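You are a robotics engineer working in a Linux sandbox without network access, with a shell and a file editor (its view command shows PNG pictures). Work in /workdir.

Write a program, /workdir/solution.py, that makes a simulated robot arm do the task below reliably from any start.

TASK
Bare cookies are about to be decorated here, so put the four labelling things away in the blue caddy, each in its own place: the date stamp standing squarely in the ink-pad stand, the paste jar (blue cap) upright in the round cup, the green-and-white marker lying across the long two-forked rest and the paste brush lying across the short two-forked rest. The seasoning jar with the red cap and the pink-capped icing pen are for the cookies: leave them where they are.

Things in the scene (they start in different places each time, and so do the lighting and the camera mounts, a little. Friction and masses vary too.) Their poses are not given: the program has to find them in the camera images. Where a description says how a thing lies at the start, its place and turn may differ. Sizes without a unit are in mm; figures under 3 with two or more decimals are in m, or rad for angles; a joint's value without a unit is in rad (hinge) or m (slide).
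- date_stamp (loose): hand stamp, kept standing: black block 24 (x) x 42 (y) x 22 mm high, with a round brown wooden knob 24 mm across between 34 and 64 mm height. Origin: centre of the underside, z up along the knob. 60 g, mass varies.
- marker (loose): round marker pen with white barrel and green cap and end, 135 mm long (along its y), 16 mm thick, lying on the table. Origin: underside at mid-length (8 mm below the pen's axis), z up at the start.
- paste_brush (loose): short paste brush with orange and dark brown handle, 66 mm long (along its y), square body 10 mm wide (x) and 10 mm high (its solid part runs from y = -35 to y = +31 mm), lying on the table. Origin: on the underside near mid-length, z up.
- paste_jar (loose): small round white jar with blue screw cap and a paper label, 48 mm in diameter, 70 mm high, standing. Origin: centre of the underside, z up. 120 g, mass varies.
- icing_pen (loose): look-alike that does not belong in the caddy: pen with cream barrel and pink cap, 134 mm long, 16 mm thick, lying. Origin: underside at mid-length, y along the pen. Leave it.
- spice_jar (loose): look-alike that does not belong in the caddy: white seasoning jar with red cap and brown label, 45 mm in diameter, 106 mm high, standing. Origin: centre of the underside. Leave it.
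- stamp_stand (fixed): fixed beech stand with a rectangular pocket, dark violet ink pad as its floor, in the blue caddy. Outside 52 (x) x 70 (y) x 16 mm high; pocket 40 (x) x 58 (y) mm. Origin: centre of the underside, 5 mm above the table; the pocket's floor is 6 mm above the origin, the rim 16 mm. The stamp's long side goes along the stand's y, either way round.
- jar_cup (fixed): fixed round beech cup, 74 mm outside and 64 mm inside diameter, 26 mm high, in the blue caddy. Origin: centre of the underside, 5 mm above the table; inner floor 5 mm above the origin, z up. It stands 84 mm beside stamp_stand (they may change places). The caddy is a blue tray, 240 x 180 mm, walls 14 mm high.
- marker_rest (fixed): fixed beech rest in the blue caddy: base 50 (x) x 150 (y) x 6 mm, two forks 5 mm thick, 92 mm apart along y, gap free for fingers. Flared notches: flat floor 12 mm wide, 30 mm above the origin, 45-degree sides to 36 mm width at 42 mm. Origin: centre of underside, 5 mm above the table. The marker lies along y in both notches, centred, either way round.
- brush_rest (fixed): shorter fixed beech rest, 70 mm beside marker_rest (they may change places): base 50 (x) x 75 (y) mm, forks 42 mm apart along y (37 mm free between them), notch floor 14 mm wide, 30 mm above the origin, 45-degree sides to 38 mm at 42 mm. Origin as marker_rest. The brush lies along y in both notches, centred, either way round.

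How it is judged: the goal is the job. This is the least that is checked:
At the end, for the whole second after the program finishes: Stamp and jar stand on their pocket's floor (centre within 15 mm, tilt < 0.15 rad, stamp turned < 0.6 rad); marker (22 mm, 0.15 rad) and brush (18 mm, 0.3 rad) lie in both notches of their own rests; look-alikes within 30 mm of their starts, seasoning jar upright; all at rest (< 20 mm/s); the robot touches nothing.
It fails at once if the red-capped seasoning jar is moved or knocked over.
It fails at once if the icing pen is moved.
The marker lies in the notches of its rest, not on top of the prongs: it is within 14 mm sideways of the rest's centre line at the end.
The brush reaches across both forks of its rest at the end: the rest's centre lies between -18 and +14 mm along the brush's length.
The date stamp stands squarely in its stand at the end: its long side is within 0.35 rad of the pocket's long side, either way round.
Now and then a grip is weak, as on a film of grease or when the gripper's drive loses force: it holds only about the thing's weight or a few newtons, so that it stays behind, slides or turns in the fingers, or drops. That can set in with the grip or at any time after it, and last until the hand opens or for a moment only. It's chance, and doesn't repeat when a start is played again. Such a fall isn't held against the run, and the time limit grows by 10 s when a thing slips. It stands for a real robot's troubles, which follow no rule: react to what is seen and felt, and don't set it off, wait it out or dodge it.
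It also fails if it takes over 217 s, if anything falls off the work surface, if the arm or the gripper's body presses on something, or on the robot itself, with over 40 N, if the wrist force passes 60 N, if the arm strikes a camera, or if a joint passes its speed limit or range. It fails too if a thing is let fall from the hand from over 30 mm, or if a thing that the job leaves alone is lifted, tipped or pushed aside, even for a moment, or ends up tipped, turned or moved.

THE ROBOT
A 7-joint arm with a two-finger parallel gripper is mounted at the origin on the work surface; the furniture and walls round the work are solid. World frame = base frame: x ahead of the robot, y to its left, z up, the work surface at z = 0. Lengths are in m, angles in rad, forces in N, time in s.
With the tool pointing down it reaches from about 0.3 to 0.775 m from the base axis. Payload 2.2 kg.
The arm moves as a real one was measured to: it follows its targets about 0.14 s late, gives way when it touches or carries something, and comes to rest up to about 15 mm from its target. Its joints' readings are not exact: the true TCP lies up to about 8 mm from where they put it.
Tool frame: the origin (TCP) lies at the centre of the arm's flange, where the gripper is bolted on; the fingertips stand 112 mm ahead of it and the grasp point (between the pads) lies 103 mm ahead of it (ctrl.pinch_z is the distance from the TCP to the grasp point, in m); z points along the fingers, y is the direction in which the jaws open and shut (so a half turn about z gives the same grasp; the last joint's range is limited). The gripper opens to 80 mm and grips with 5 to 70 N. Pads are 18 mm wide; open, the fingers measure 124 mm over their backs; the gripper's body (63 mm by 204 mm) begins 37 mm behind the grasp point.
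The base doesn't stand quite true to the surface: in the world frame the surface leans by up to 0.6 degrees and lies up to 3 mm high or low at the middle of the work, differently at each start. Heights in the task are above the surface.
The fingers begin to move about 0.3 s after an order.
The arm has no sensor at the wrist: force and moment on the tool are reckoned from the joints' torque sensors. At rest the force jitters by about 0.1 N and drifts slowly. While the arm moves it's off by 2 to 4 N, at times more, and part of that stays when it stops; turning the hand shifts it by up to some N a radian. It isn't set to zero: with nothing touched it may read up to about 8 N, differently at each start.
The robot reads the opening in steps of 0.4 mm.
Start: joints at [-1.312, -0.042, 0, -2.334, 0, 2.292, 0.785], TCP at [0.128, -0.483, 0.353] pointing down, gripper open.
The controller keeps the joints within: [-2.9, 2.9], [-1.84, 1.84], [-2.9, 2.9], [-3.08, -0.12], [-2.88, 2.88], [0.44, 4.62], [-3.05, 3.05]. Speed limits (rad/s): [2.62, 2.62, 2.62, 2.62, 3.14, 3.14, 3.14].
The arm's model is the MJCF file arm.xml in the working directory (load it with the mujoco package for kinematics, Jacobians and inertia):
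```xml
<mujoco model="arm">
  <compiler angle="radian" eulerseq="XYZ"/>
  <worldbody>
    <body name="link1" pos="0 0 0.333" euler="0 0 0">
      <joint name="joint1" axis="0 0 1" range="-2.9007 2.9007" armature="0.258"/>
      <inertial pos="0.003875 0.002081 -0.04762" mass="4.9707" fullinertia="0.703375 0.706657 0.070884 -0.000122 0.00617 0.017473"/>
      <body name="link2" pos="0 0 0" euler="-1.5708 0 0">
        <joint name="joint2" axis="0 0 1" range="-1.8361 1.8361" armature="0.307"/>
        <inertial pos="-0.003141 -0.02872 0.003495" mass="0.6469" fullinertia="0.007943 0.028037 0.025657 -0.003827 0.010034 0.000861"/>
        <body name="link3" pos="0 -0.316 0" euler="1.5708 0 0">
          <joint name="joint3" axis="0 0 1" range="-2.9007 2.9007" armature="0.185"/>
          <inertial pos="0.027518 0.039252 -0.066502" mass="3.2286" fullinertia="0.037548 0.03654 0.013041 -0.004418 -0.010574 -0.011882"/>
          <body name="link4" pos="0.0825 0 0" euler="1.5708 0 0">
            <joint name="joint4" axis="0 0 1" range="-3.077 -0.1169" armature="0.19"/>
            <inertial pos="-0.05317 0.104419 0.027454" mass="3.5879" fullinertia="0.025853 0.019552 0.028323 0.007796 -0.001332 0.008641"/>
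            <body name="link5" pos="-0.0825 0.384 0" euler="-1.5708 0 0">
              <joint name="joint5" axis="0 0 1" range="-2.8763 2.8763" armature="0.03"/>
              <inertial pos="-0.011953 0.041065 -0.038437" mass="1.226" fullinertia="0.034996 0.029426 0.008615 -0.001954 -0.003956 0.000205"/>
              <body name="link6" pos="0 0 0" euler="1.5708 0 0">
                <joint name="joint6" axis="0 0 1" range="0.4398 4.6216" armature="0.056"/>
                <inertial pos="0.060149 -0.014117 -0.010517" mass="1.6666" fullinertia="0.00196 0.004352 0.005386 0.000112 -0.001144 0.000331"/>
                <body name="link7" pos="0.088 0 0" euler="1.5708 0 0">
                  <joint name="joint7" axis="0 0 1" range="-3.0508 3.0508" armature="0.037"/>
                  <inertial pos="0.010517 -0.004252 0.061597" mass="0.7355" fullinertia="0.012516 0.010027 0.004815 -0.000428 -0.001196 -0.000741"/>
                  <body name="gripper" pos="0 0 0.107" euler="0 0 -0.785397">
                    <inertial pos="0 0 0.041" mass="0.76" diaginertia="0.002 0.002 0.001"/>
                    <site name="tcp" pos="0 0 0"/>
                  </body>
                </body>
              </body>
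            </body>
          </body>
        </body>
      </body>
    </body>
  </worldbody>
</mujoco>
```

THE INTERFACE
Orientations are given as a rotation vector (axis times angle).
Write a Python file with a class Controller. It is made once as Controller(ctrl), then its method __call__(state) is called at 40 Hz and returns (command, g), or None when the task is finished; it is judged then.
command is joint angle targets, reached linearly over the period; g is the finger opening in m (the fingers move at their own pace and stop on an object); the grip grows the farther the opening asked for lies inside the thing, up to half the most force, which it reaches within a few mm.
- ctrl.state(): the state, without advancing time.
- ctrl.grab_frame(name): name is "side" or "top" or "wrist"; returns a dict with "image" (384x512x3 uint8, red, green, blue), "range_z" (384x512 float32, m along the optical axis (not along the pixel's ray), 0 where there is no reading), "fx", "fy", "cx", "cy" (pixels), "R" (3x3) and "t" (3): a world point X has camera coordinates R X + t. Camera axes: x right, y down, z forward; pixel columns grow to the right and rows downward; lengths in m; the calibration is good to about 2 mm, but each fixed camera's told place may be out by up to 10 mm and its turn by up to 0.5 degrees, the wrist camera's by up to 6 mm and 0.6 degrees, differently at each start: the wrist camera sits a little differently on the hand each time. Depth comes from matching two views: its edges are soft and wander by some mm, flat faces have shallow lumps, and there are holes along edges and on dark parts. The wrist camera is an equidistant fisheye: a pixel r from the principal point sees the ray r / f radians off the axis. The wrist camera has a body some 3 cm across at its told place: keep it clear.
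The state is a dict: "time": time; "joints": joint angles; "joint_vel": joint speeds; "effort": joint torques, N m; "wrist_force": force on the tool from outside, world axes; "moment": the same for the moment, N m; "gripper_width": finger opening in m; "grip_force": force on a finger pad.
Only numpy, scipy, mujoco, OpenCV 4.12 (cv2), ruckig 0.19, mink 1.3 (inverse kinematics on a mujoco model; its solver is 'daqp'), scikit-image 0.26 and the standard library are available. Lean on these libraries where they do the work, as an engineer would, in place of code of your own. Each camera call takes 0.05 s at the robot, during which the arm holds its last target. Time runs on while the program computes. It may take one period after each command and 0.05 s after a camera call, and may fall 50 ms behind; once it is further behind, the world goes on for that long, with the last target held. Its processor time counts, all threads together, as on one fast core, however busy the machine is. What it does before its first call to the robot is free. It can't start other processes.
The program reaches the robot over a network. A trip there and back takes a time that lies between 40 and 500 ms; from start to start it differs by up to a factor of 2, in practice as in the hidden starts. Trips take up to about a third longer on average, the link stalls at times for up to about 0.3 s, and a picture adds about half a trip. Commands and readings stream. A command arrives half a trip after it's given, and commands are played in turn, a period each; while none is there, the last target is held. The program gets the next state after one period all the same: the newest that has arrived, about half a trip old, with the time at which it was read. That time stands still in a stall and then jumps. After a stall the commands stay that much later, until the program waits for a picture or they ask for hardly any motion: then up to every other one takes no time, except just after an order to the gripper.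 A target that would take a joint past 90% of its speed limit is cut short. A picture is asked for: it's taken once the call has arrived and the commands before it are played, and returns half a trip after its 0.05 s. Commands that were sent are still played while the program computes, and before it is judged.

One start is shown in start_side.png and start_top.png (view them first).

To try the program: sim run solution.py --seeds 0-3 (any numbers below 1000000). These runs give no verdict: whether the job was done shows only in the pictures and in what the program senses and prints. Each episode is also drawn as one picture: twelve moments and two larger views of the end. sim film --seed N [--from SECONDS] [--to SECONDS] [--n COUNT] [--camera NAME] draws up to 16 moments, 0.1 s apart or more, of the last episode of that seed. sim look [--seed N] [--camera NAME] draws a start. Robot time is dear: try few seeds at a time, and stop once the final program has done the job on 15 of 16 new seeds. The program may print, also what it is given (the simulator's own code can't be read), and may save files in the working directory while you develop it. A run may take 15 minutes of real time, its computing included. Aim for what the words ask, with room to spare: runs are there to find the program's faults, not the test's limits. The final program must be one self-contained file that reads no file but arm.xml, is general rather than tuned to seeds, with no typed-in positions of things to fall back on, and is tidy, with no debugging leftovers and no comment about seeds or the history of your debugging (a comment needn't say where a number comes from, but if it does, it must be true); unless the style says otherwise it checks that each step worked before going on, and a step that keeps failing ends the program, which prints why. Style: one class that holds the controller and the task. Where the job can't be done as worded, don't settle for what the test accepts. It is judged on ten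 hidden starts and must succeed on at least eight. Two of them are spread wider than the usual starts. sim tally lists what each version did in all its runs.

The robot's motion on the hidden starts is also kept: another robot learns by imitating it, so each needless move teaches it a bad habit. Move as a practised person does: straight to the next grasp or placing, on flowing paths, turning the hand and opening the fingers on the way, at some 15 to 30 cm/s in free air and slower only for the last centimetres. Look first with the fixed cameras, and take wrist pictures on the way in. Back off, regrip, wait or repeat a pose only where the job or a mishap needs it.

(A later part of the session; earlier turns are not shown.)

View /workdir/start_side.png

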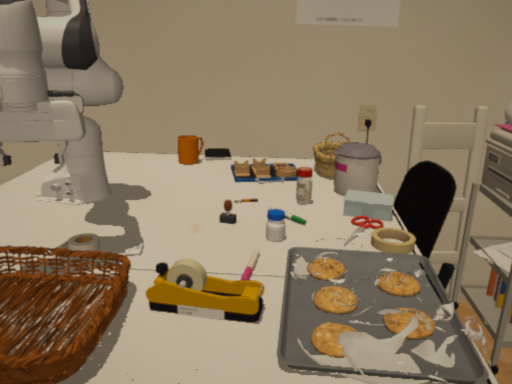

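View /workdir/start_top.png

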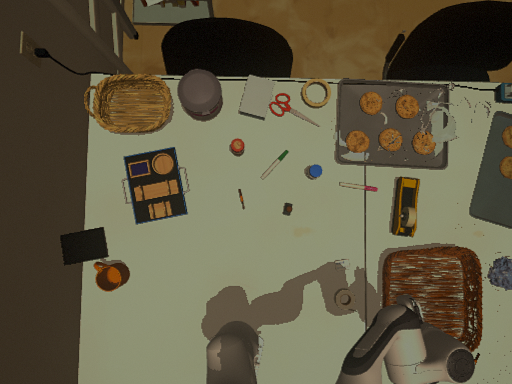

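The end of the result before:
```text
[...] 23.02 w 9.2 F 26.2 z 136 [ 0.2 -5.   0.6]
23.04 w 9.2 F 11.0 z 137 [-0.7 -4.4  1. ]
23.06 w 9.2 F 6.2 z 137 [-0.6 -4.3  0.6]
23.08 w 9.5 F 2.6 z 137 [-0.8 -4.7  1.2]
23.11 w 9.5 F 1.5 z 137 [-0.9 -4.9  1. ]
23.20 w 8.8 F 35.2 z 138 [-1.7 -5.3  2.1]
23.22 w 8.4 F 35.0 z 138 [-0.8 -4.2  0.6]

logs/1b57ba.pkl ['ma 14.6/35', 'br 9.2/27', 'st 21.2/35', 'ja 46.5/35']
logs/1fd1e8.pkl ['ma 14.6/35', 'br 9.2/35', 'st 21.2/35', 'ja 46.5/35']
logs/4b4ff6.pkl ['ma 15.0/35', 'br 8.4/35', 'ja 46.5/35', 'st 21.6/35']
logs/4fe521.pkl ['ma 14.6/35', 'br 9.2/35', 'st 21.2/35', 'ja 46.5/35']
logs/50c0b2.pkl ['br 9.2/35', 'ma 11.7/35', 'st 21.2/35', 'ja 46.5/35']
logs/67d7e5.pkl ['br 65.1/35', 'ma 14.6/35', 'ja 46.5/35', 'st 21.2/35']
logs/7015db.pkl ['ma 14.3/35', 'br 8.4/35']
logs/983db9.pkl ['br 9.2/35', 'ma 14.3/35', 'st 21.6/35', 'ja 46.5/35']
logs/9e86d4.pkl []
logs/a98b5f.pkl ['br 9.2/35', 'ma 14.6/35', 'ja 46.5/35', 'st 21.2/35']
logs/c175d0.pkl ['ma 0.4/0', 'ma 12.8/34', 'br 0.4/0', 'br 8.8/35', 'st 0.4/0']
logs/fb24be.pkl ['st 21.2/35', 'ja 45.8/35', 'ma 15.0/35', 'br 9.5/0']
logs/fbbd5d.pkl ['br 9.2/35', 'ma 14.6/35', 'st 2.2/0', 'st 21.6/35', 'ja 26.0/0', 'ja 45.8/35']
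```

```bash
cd /workdir && export OMP_NUM_THREADS=1 OPENBLAS_NUM_THREADS=1 && cp solution.py dev/v8.py && python - <<'E'
import sys; sys.path.insert(0,'dev')
from ed import Ed
e=Ed()
e('''            if (yield from self.lower(plan.pose - 0.001 * UP)) and (yield from self.arrive(plan.pose)):
''','''            yield from self.lower(plan.pose - 0.001 * UP)
            if (yield from self.land(plan.pose)):
''')
e.between('''    def arrive(self, goal):''','''    def hold(self, seconds):''','''    def land(self, goal):
        """True once the held thing is down at `goal`; if it has sagged in the fingers, it lands a little early."""
        start = self.state["time"]
        while not self.grip_lost():
            error = self.measured_pose()[:3] - goal[:3]
            centred = np.hypot(*error[:2]) < 0.006
            if (centred and error[2] < 0.003) or self.blocked() or self.state["time"] > start + 1.2:
                return centred and error[2] < 0.007
            yield self.command(self.pose)
        return False

''')
e('''        self.held = None
        thing.disturbed = True
        if self.opening == 0:
            self.opening = thing.grasp.opening
            if self.state["gripper_width"] > 0.004:
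                yield from self.open_fingers(self.opening)
''','''        just_lifted = self.held is not None and np.linalg.norm((thing.pose[0] - self.pose[:3])[:2]) < 0.15
        self.held = None
        thing.disturbed = True
        if self.opening == 0:
            yield from self.open_fingers(thing.grasp.opening)
''')
e('''        if pose is None:
            yield from self.travel(self.home)
''','''        if pose is None and just_lifted:    # it has most likely stayed behind
            return False
        if pose is None:
            yield from self.travel(self.home)
''')
E
sed -n '/def recover/,/def withdraw/p;/def place(/,/def release/p' solution.py; sim run solution.py --seeds 204-207
```

```text
    def place(self, thing):
        width = thing.grasp.width
        for _ in range(3):
            plan = self.plan_placing(thing, thing.in_hand, width, self.obstacles([thing]), self.pose[3])
            if plan.clearance < 0:
                break
            yield from self.travel(plan.pose + 0.05 * UP)
            if self.grip_lost():
                break
            view = self.wrist_view()
            if self.grip_lost():
                break
            caddy_known = self.see_caddy(view) or abs(self.pose[4]) > 0.5    # a tilted hand may look past it
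            if not (caddy_known and self.see_in_hand(thing, view)):
                self.say(f"the {thing.name} and its place are not seen clearly")
                continue
            plan = self.plan_placing(thing, thing.in_hand, width, self.obstacles([thing]), self.pose[3], aimed=True)
            if plan.clearance < 0:
                break
            yield from self.lower(plan.pose - 0.001 * UP)
            if (yield from self.land(plan.pose)):
                yield from self.release(thing)
                return self.see_in_place(thing)
            if self.grip_lost():
                break
            self.say(f"the {thing.name} did not go down into its place")
        if not self.grip_lost():
            self.say(f"the {thing.name} cannot be seated from this hold")
            yield from self.put_aside(thing)
        if self.grip_lost():
            self.say(f"the {thing.name} slipped from the fingers")
        return False

    def release(self, thing):
    def recover(self, thing):
        """After a mishap, find the thing again; true if it has come to lie in its place."""
        just_lifted = self.held is not None and np.linalg.norm((thing.pose[0] - self.pose[:3])[:2]) < 0.15
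        self.held = None
        thing.disturbed = True
        if self.opening == 0:
            yield from self.open_fingers(thing.grasp.opening)
        yield from self.rise_to(0.12)
        view = self.wrist_view()
        self.see_caddy(view)
        pose = self.locate(thing, view)
        if pose is not None:
            thing.pose = pose
            return self.is_seated(thing)
        pose = self.locate(thing, view, rough=True) or self.locate(thing, self.top_view())
        if pose is None and just_lifted:    # it has most likely stayed behind
            return False
        if pose is None:
            yield from self.travel(self.home)
            pose = self.locate(thing, self.top_view()) or self.locate(thing, self.top_view())
        if pose is None:
            raise RuntimeError(f"the {thing.name} is lost from sight")
        thing.pose = pose
        return False

    def withdraw(self):
seed 204: ran (39.55 s, 1.09 s of it while the program computed)
  peaks (forces smoothed over 0.04 s; joint_speed as a share of its limit): {'wrist_N': 2.86, 'joint_speed': 0.55}
  printed:
     10.1 s  the brush is in its place
     18.0 s  the marker is in its place
     28.9 s  the stamp is in its place
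     36.9 s  the jar is in its place
    Done: all four things are in their places.
seed 205: ran (40.15 s, 1.12 s of it while the program computed)
  peaks (forces smoothed over 0.04 s; joint_speed as a share of its limit): {'wrist_N': 4.19, 'joint_speed': 0.5}
  printed:
     10.9 s  the marker is in its place
     19.5 s  the brush is in its place
     29.2 s  the stamp is in its place
     37.4 s  the jar is in its place
    Done: all four things are in their places.
seed 206: ran (41.7 s, 1.4 s of it while the program computed)
  peaks (forces smoothed over 0.04 s; joint_speed as a share of its limit): {'wrist_N': 5.2, 'joint_speed': 0.55}
  printed:
     11.0 s  the brush is in its place
     19.7 s  the marker is in its place
     29.0 s  the stamp is in its place
     38.9 s  the jar is in its place
    Done: all four things are in their places.
seed 207: ran (39.45 s, 1.12 s of it while the program computed)
  peaks (forces smoothed over 0.04 s; joint_speed as a share of its limit): {'wrist_N': 5.57, 'joint_speed': 0.55}
  printed:
     10.5 s  the brush is in its place
     18.1 s  the marker is in its place
     27.6 s  the stamp is in its place
     36.7 s  the jar is in its place
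    Done: all four things are in their places.
seed 204 drawn, picture: /workdir/pics/film_66_204.png
seed 205 drawn, picture: /workdir/pics/film_66_205.png
seed 206 drawn, picture: /workdir/pics/film_66_206.png
seed 207 drawn, picture: /workdir/pics/film_66_207.png
4 run
```

```bash
cd /workdir && cat > dev/ends.py <<'E'
import sys,cv2,numpy as np,glob,os
ims=[]
for s in sys.argv[1:]:
    p=max(glob.glob(f'pics/film_*_{s}.png'),key=os.path.getmtime); im=cv2.imread(p)
    row=np.hstack([np.vstack([im[:225,:300],im[450:675,900:]]),im[675:]]); cv2.putText(row,s,(310,50),0,1.2,(0,0,255),2); ims.append(row)
cv2.imwrite('pics/a.png',np.vstack(ims))
E
python dev/ends.py 204 205 206 207
```

View /workdir/pics/a.png

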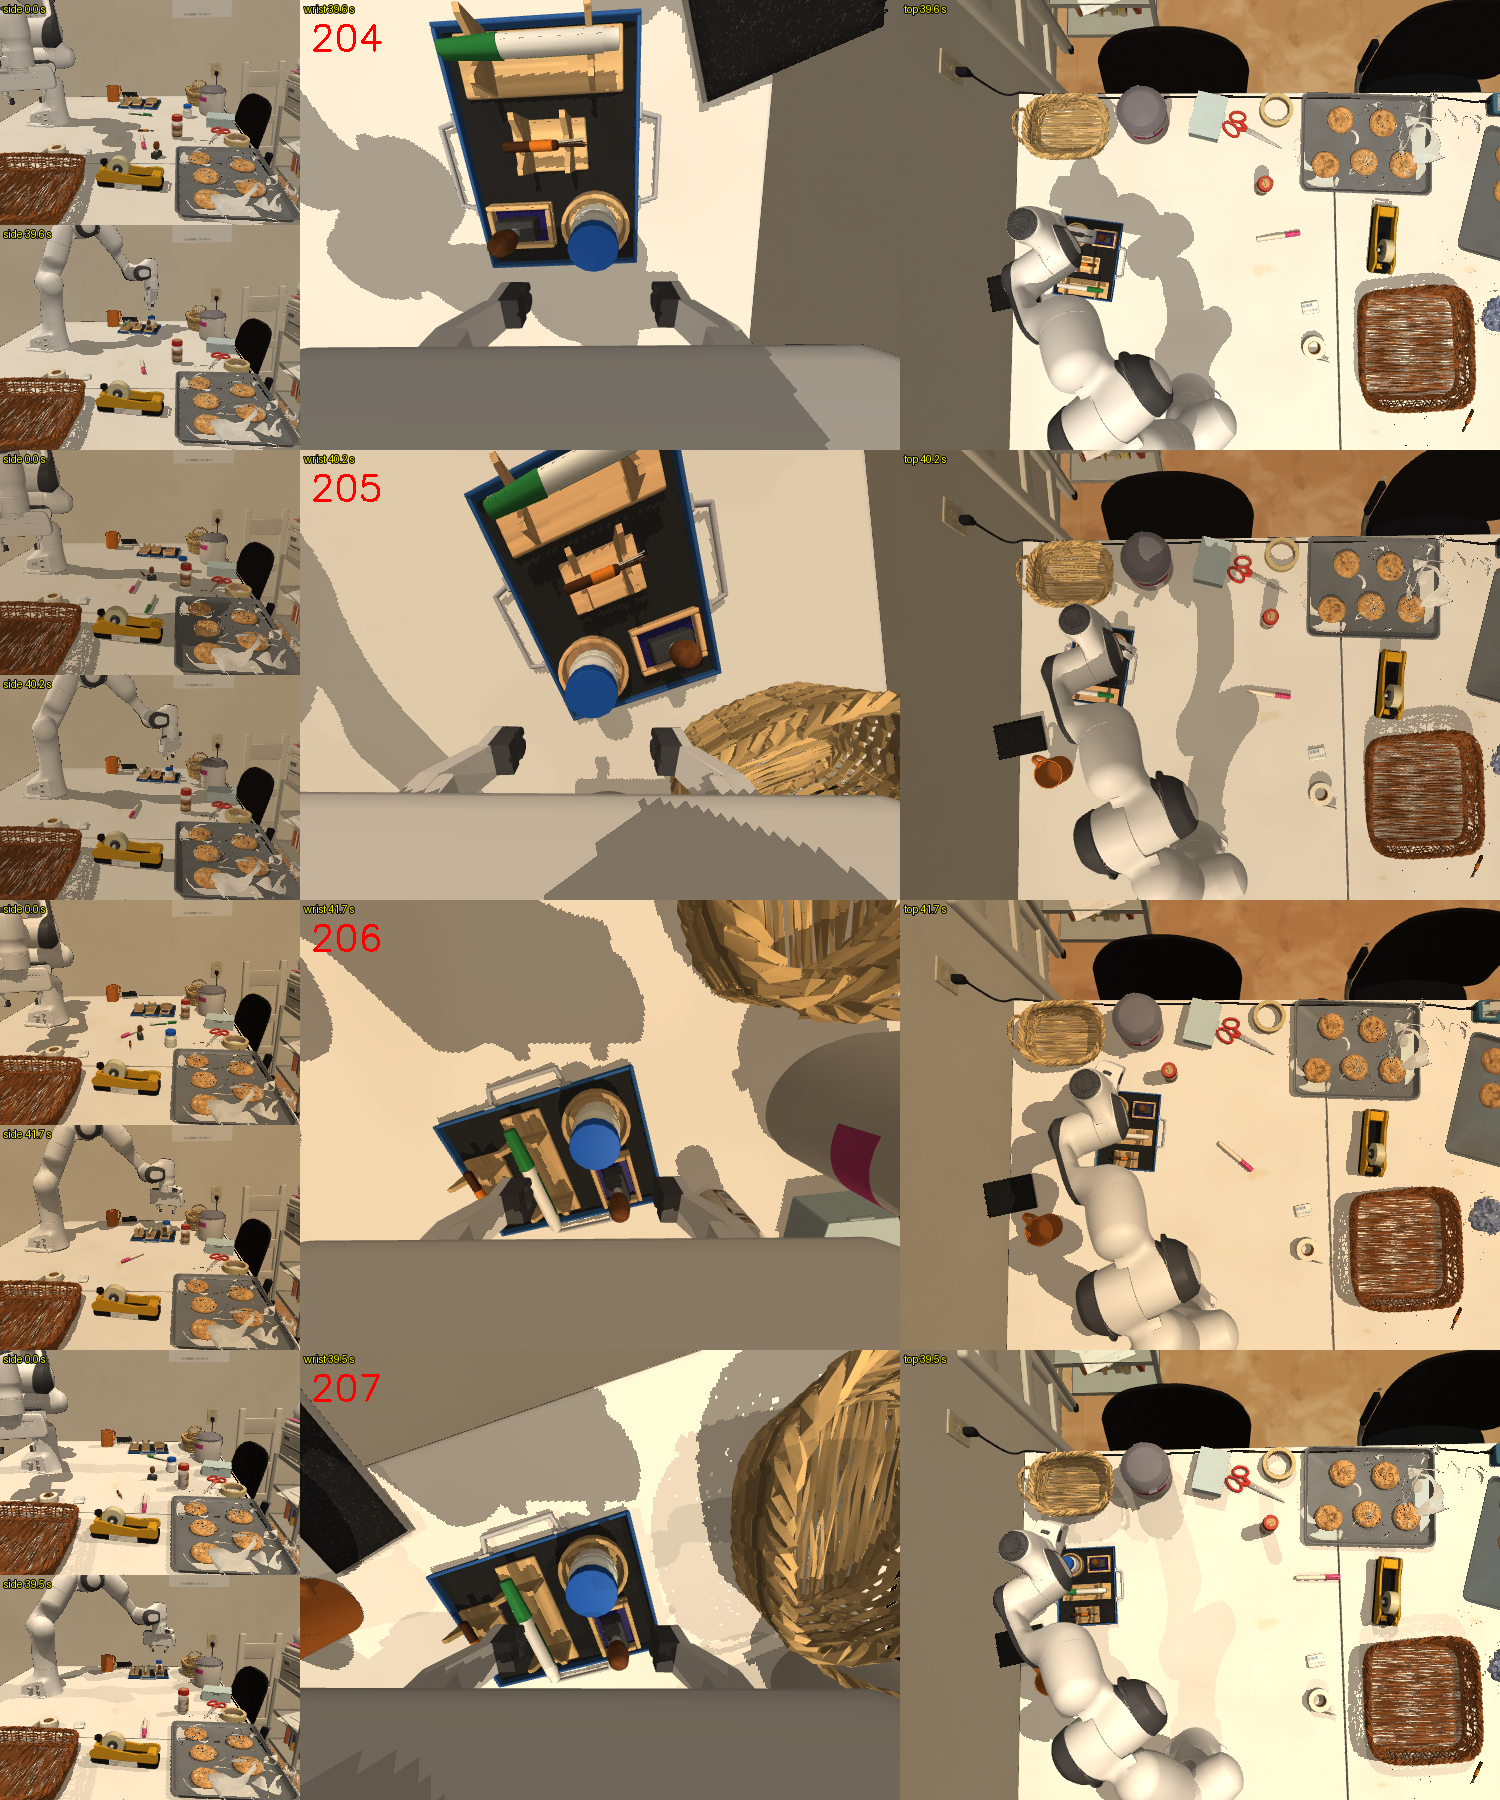

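```bash
cd /workdir && export OMP_NUM_THREADS=1 OPENBLAS_NUM_THREADS=1 && sim run solution.py --seeds 208-211; python dev/ends.py 208 209 210 211
```

View /workdir/pics/a.png

```text
seed 208: ran (39.73 s, 1.18 s of it while the program computed)
  peaks (forces smoothed over 0.04 s; joint_speed as a share of its limit): {'wrist_N': 2.93, 'joint_speed': 0.36}
  printed:
     10.5 s  the brush is in its place
     20.8 s  the marker is in its place
     29.3 s  the stamp is in its place
     37.0 s  the jar is in its place
    Done: all four things are in their places.
seed 209: ran (38.44 s, 1.25 s of it while the program computed)
  peaks (forces smoothed over 0.04 s; joint_speed as a share of its limit): {'wrist_N': 3.78, 'joint_speed': 0.55}
  printed:
     11.2 s  the marker is in its place
     20.3 s  the brush is in its place
     28.1 s  the stamp is in its place
     35.7 s  the jar is in its place
    Done: all four things are in their places.
seed 210: ran (44.15 s, 1.69 s of it while the program computed)
  peaks (forces smoothed over 0.04 s; joint_speed as a share of its limit): {'wrist_N': 4.79, 'joint_speed': 0.55}
  printed:
     10.2 s  the brush is in its place
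     21.1 s  the stamp is in its place
     32.1 s  the marker is in its place
     41.6 s  the jar is in its place
    Done: all four things are in their places.
seed 211: ran (41.17 s, 1.49 s of it while the program computed)
  peaks (forces smoothed over 0.04 s; joint_speed as a share of its limit): {'wrist_N': 3.23, 'joint_speed': 0.32}
  printed:
     10.5 s  the brush is in its place
     17.9 s  the marker is in its place
     28.9 s  the stamp is in its place
     38.5 s  the jar is in its place
    Done: all four things are in their places.
seed 208 drawn, picture: /workdir/pics/film_70_208.png
seed 209 drawn, picture: /workdir/pics/film_70_209.png
seed 210 drawn, picture: /workdir/pics/film_70_210.png
seed 211 drawn, picture: /workdir/pics/film_70_211.png
4 run
```

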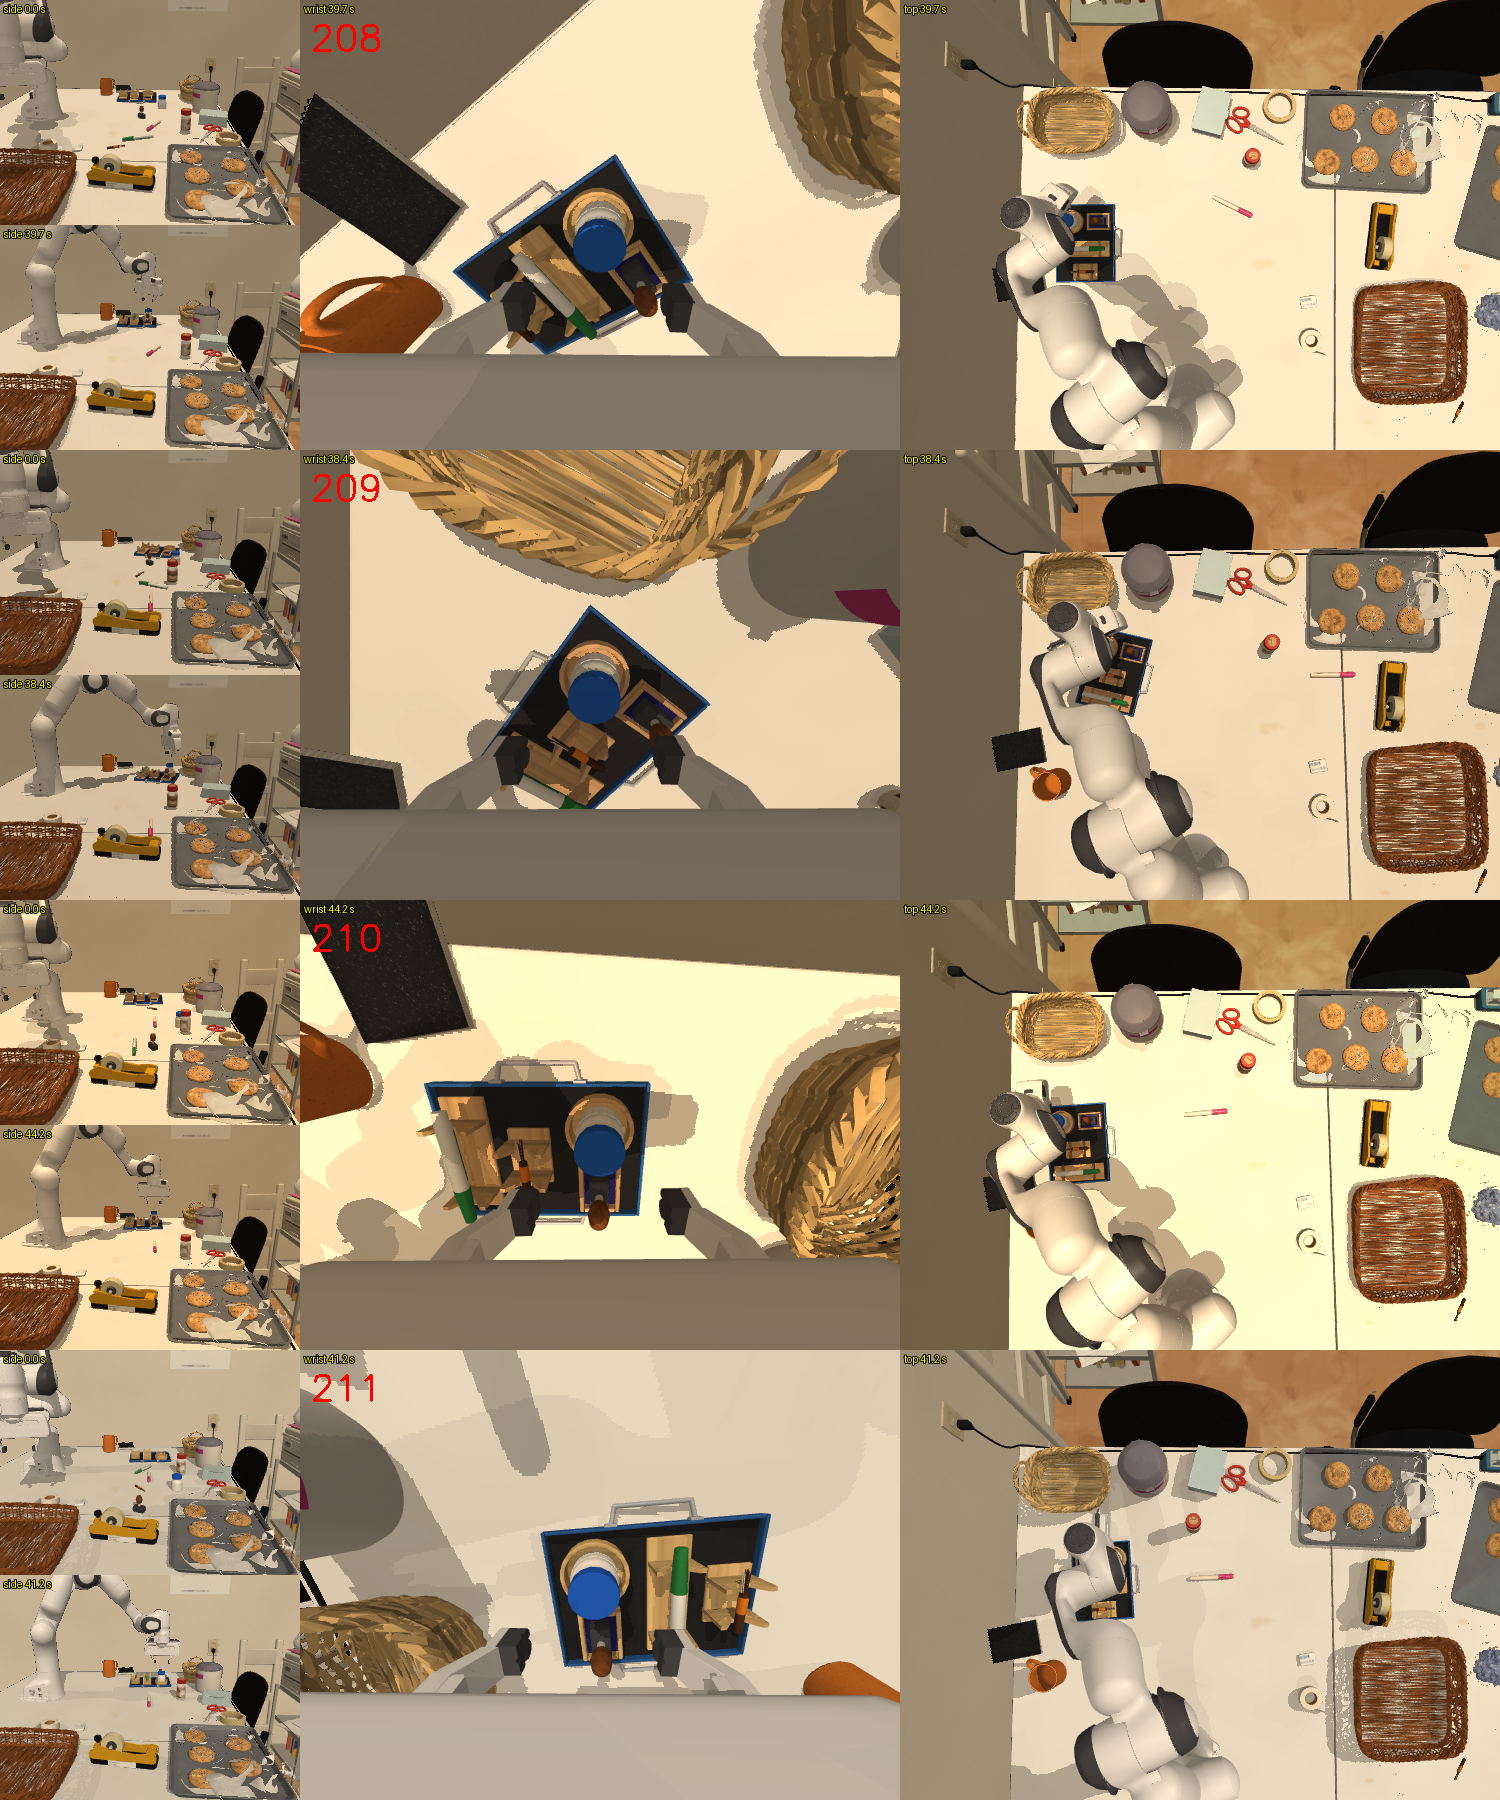

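```bash
cd /workdir && export OMP_NUM_THREADS=1 OPENBLAS_NUM_THREADS=1 && sim run solution.py --seeds 212-215; python dev/ends.py 212 213 214 215
```

View /workdir/pics/a.png

```text
seed 212: ran (46.9 s, 2.06 s of it while the program computed)
  peaks (forces smoothed over 0.04 s; joint_speed as a share of its limit): {'wrist_N': 5.27, 'joint_speed': 0.36}
  printed:
     11.5 s  the brush is in its place
     22.3 s  the stamp is in its place
     33.5 s  the marker is in its place
     44.1 s  the jar is in its place
    Done: all four things are in their places.
seed 213: ran (38.27 s, 1.56 s of it while the program computed)
  peaks (forces smoothed over 0.04 s; joint_speed as a share of its limit): {'wrist_N': 4.79, 'joint_speed': 0.38}
  printed:
     11.2 s  the brush is in its place
     18.3 s  the marker is in its place
     28.0 s  the stamp is in its place
     35.6 s  the jar is in its place
    Done: all four things are in their places.
seed 214: ran (39.68 s, 1.65 s of it while the program computed)
  peaks (forces smoothed over 0.04 s; joint_speed as a share of its limit): {'wrist_N': 5.83, 'joint_speed': 0.55}
  printed:
     10.3 s  the brush is in its place
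     19.2 s  the jar is in its place
     29.2 s  the marker is in its place
     37.1 s  the stamp is in its place
    Done: all four things are in their places.
seed 215: ran (36.95 s, 1.74 s of it while the program computed)
  peaks (forces smoothed over 0.04 s; joint_speed as a share of its limit): {'wrist_N': 2.62, 'joint_speed': 0.35}
  printed:
      9.9 s  the marker is in its place
     19.3 s  the jar is in its place
     26.8 s  the stamp is in its place
     34.3 s  the brush is in its place
    Done: all four things are in their places.
seed 212 drawn, picture: /workdir/pics/film_74_212.png
seed 213 drawn, picture: /workdir/pics/film_74_213.png
seed 214 drawn, picture: /workdir/pics/film_74_214.png
seed 215 drawn, picture: /workdir/pics/film_74_215.png
4 run
```

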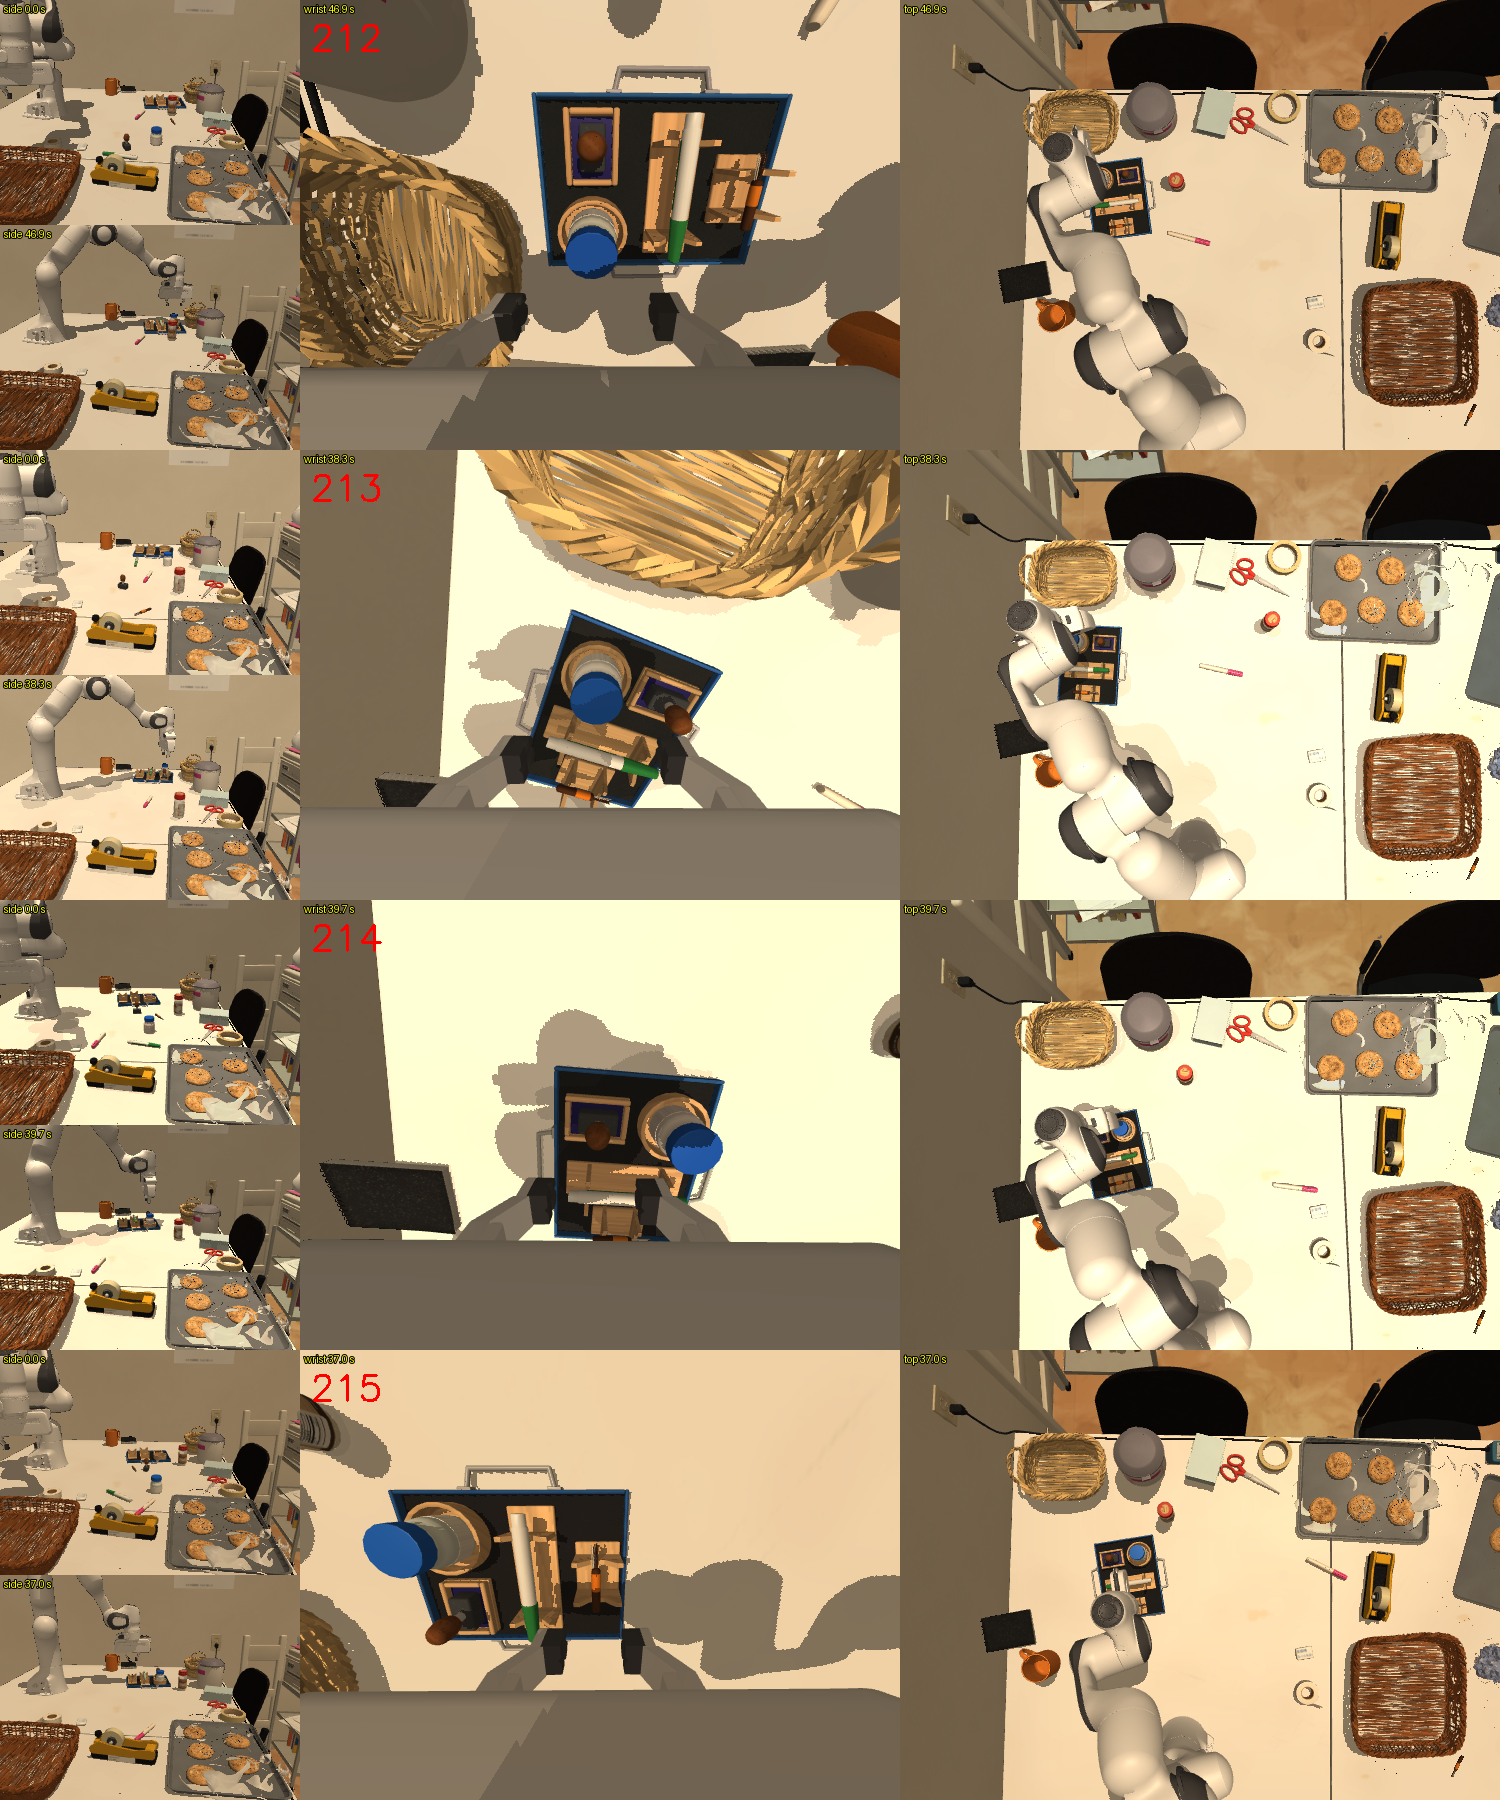

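```bash
cd /workdir && export OMP_NUM_THREADS=1 OPENBLAS_NUM_THREADS=1 && sim run solution.py --seeds 216-219; python dev/ends.py 216 217 218 219; sim film --seed 214 --from 27 --to 39.6 --n 12 --camera wrist; sim tally | tail -9
```

View /workdir/pics/a.png

View /workdir/pics/part_5_214.png

```text
seed 216: ran (43.53 s, 1.14 s of it while the program computed)
  peaks (forces smoothed over 0.04 s; joint_speed as a share of its limit): {'wrist_N': 4.7, 'joint_speed': 0.55}
  printed:
     10.2 s  the marker is in its place
     20.4 s  the brush is in its place
     30.7 s  the stamp is in its place
     40.9 s  the jar is in its place
    Done: all four things are in their places.
seed 217: ran (39.95 s, 1.19 s of it while the program computed)
  peaks (forces smoothed over 0.04 s; joint_speed as a share of its limit): {'wrist_N': 4.37, 'joint_speed': 0.55}
  printed:
     11.3 s  the marker is in its place
     19.9 s  the brush is in its place
     29.0 s  the stamp is in its place
     37.1 s  the jar is in its place
    Done: all four things are in their places.
seed 218: ran (46.56 s, 1.32 s of it while the program computed)
  peaks (forces smoothed over 0.04 s; joint_speed as a share of its limit): {'wrist_N': 2.73, 'joint_speed': 0.39}
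  printed:
     10.8 s  the marker is in its place
     21.7 s  the stamp is in its place
     32.1 s  the jar is in its place
     43.7 s  the brush is in its place
    Done: all four things are in their places.
seed 219: ran (44.74 s, 0.96 s of it while the program computed)
  peaks (forces smoothed over 0.04 s; joint_speed as a share of its limit): {'wrist_N': 6.82, 'joint_speed': 0.38}
  printed:
     11.7 s  the marker is in its place
     19.8 s  the brush is in its place
     31.5 s  the stamp is in its place
     41.9 s  the jar is in its place
    Done: all four things are in their places.
seed 216 drawn, picture: /workdir/pics/film_78_216.png
seed 217 drawn, picture: /workdir/pics/film_78_217.png
seed 218 drawn, picture: /workdir/pics/film_78_218.png
seed 219 drawn, picture: /workdir/pics/film_78_219.png
4 run
picture: /workdir/pics/part_5_214.png
version 10, dev/logged.py: 1 runs, on seeds 27; peak wrist force 6 N, highest fall 0 mm, largest shift of a thing to be left alone 0 mm
version 11, dev/logged.py: 1 runs, on seeds 111; peak wrist force 2 N, highest fall 29 mm, largest shift of a thing to be left alone 0 mm
version 12, dev/logged.py: 1 runs, on seeds 111; peak wrist force 3 N, highest fall 29 mm, largest shift of a thing to be left alone 0 mm
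version 13, dev/logged.py: 1 runs, on seeds 111; peak wrist force 3 N, highest fall 43 mm, largest shift of a thing to be left alone 0 mm
version 14, dev/logged.py: 1 runs, on seeds 103; peak wrist force 4 N, highest fall 0 mm, largest shift of a thing to be left alone 0 mm
version 15, solution.py: 4 runs, on seeds 200-203; peak wrist force 9 N, highest fall 0 mm, largest shift of a thing to be left alone 0 mm
version 16, dev/logged.py: 1 runs, on seeds 202; peak wrist force 2 N, highest fall 0 mm, largest shift of a thing to be left alone 0 mm
version 17, dev/logged.py: 1 runs, on seeds 203; peak wrist force 2 N, highest fall 9 mm, largest shift of a thing to be left alone 0 mm
version 18, solution.py as it stands: 16 runs, on seeds 204-219; peak wrist force 7 N, highest fall 0 mm, largest shift of a thing to be left alone 0 mm
```

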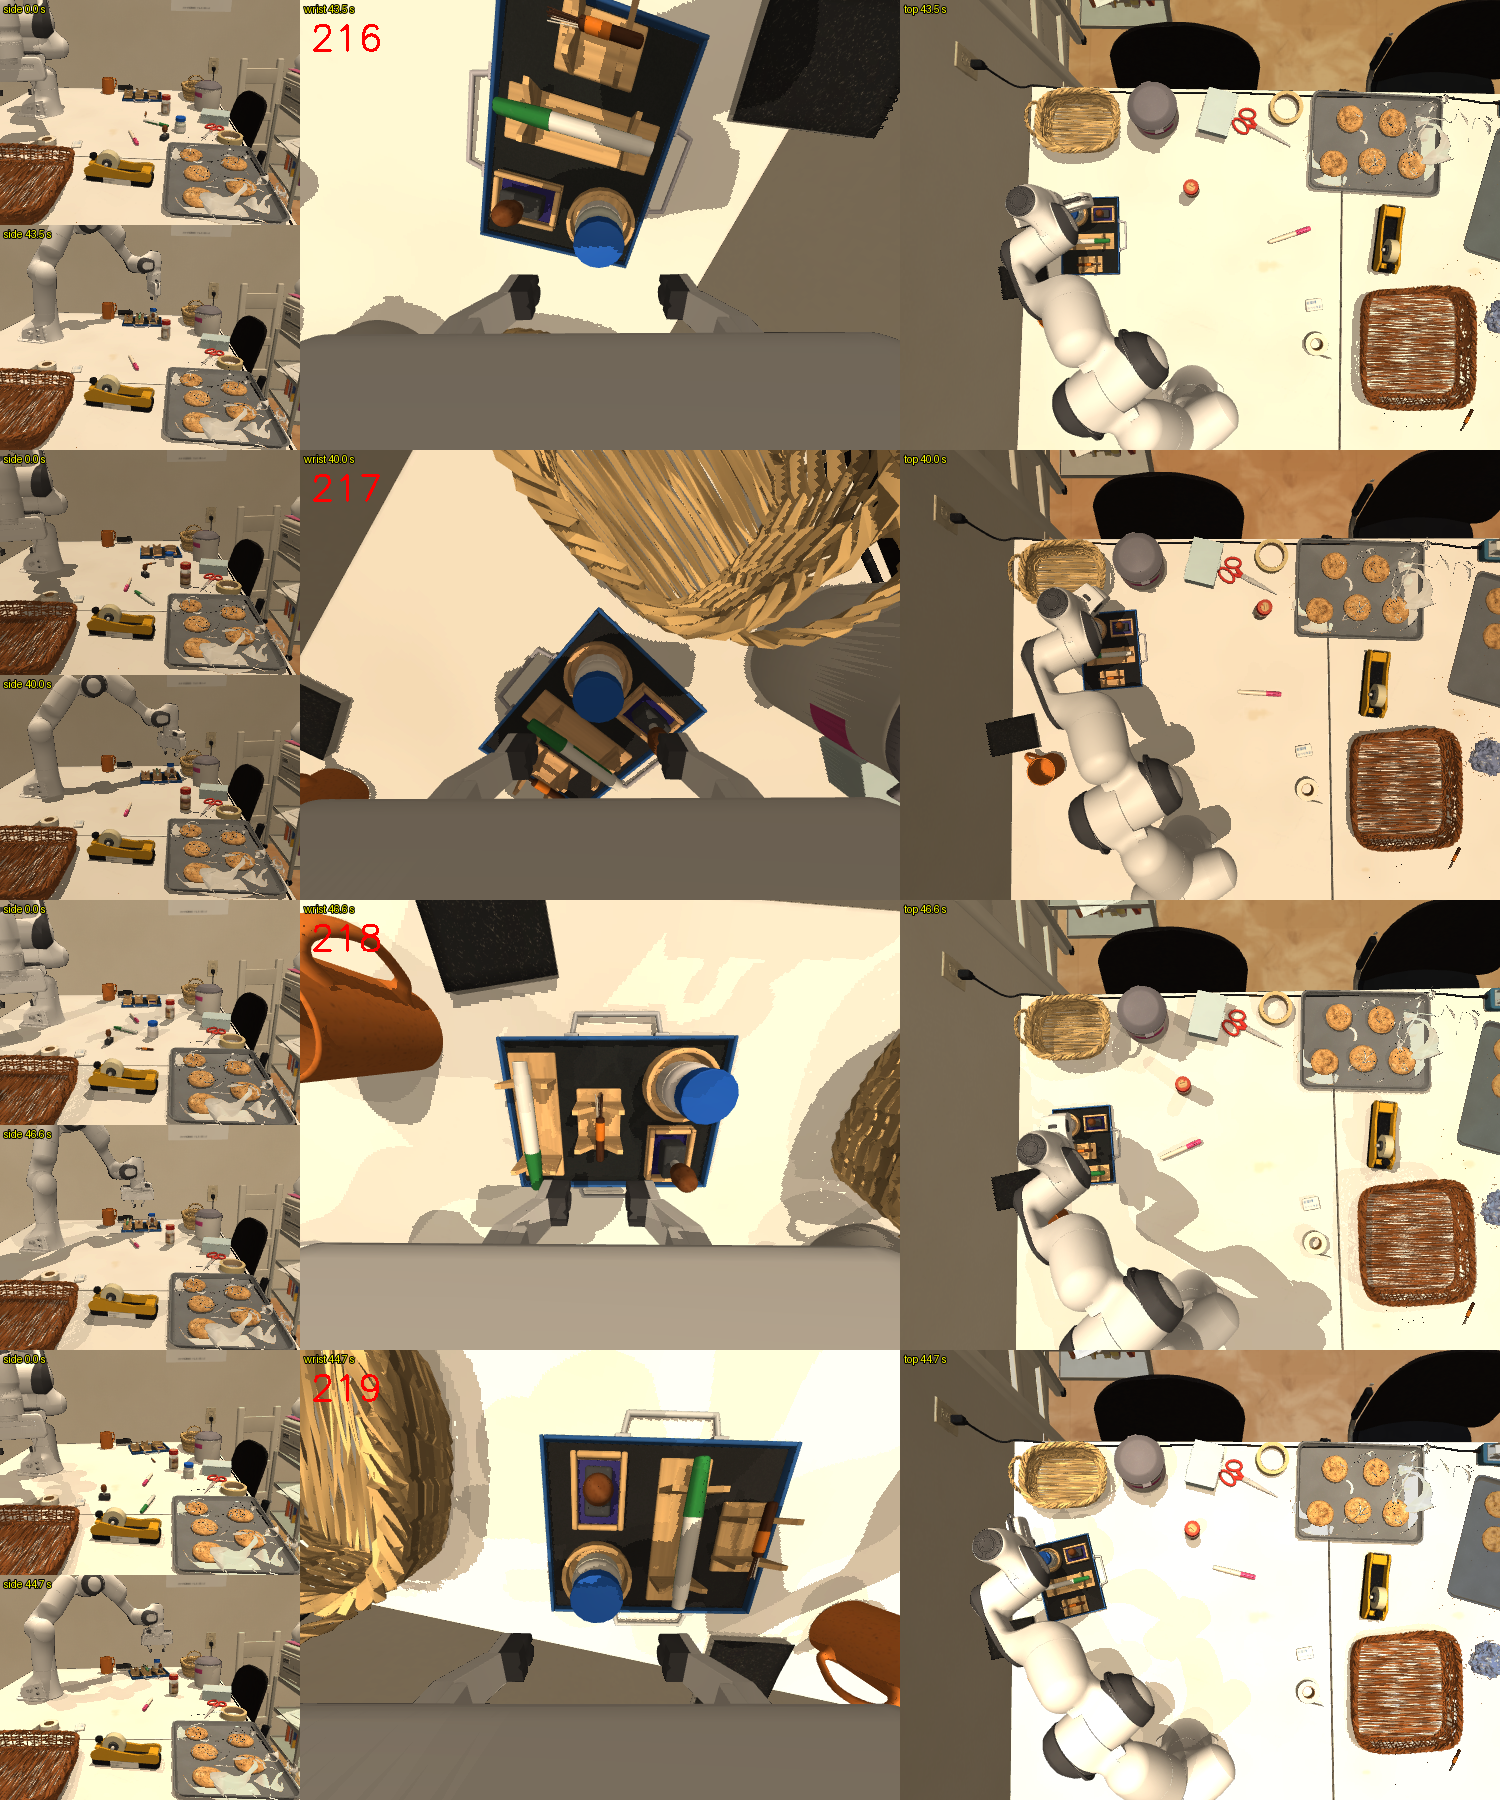

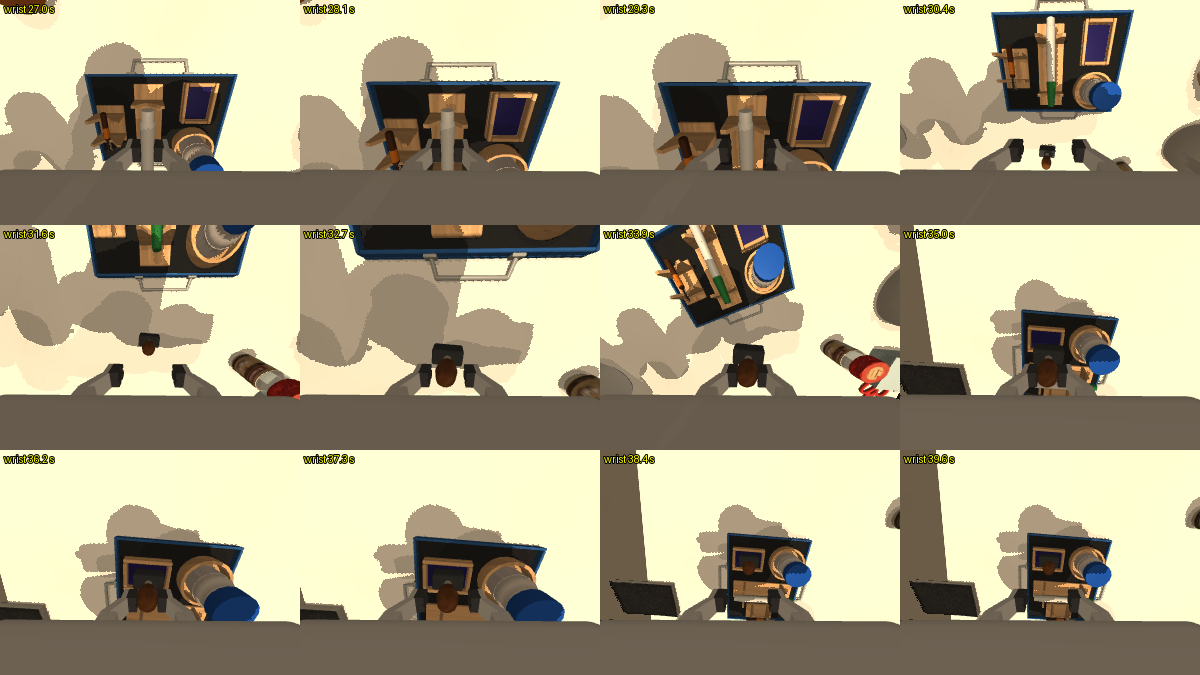

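```bash
cd /workdir && export OMP_NUM_THREADS=1 OPENBLAS_NUM_THREADS=1 && python - <<'E'
import sys; sys.path[:0]=['/workdir','/workdir/dev']
from replay import *
from types import SimpleNamespace as N
def run(g):
    n=0
    try:
        while True: next(g); n+=1
    except StopIteration as e: return e.value,n
for k,name,tt in (('9e86d4','brush',6.95),('7015db','brush',18.3),('4fe521','jar',35.8),('fbbd5d','stamp',31.3),('fbbd5d','jar',67)):
    c,F,fr,log=load(k); i=int(np.argmin([abs(f['state']['time']-tt) for f in fr])); T=at(c,F,i); t=T[name]
    c.held=t; c.opening=0.; t.grasp=N(opening=t.width+.024,width=t.width); old=t.pose[0]
    print(k,name,run(c.recover(t)),'found at',(t.pose[0]*1000).round(),'was',(old*1000).round(),'opening',c.opening)
# not seen at all just after the lift: goes back to the old place
c,F,fr,log=load('9e86d4'); T=at(c,F,3); t=T['brush']; c.held=t; c.opening=0.; t.grasp=N(opening=.034,width=.01)
t.pose=(c.pose[:3]*(1,1,0),t.pose[1]); c.locate=lambda *a,**k:None; print(run(c.recover(t)))
E
md5sum solution.py; sim tally | tail -1; grep -n "open(\|from_xml\|np.load\|pickle" solution.py
```

```text
9e86d4 brush (False, 20) found at [ 435. -203.    3.] was [ 427. -202.    5.] opening 0.034
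7015db brush (False, 20) found at [522. -42.   4.] was [520. -42.   5.] opening 0.034
4fe521 jar (False, 20) found at [ 715. -107.    0.] was [ 713. -107.    0.] opening 0.07200000000000001
fbbd5d stamp (False, 20) found at [464. 381.  36.] was [536.  -9.  -0.] opening 0.048
fbbd5d jar (False, 20) found at [502. 266.  30.] was [632.  64.   0.] opening 0.07200000000000001
(False, 20)
8ea9adfcbe640422665cb4b67a470675  solution.py
version 18, solution.py as it stands: 16 runs, on seeds 204-219; peak wrist force 7 N, highest fall 0 mm, largest shift of a thing to be left alone 0 mm
224:        self.model = mujoco.MjModel.from_xml_path("arm.xml")
```

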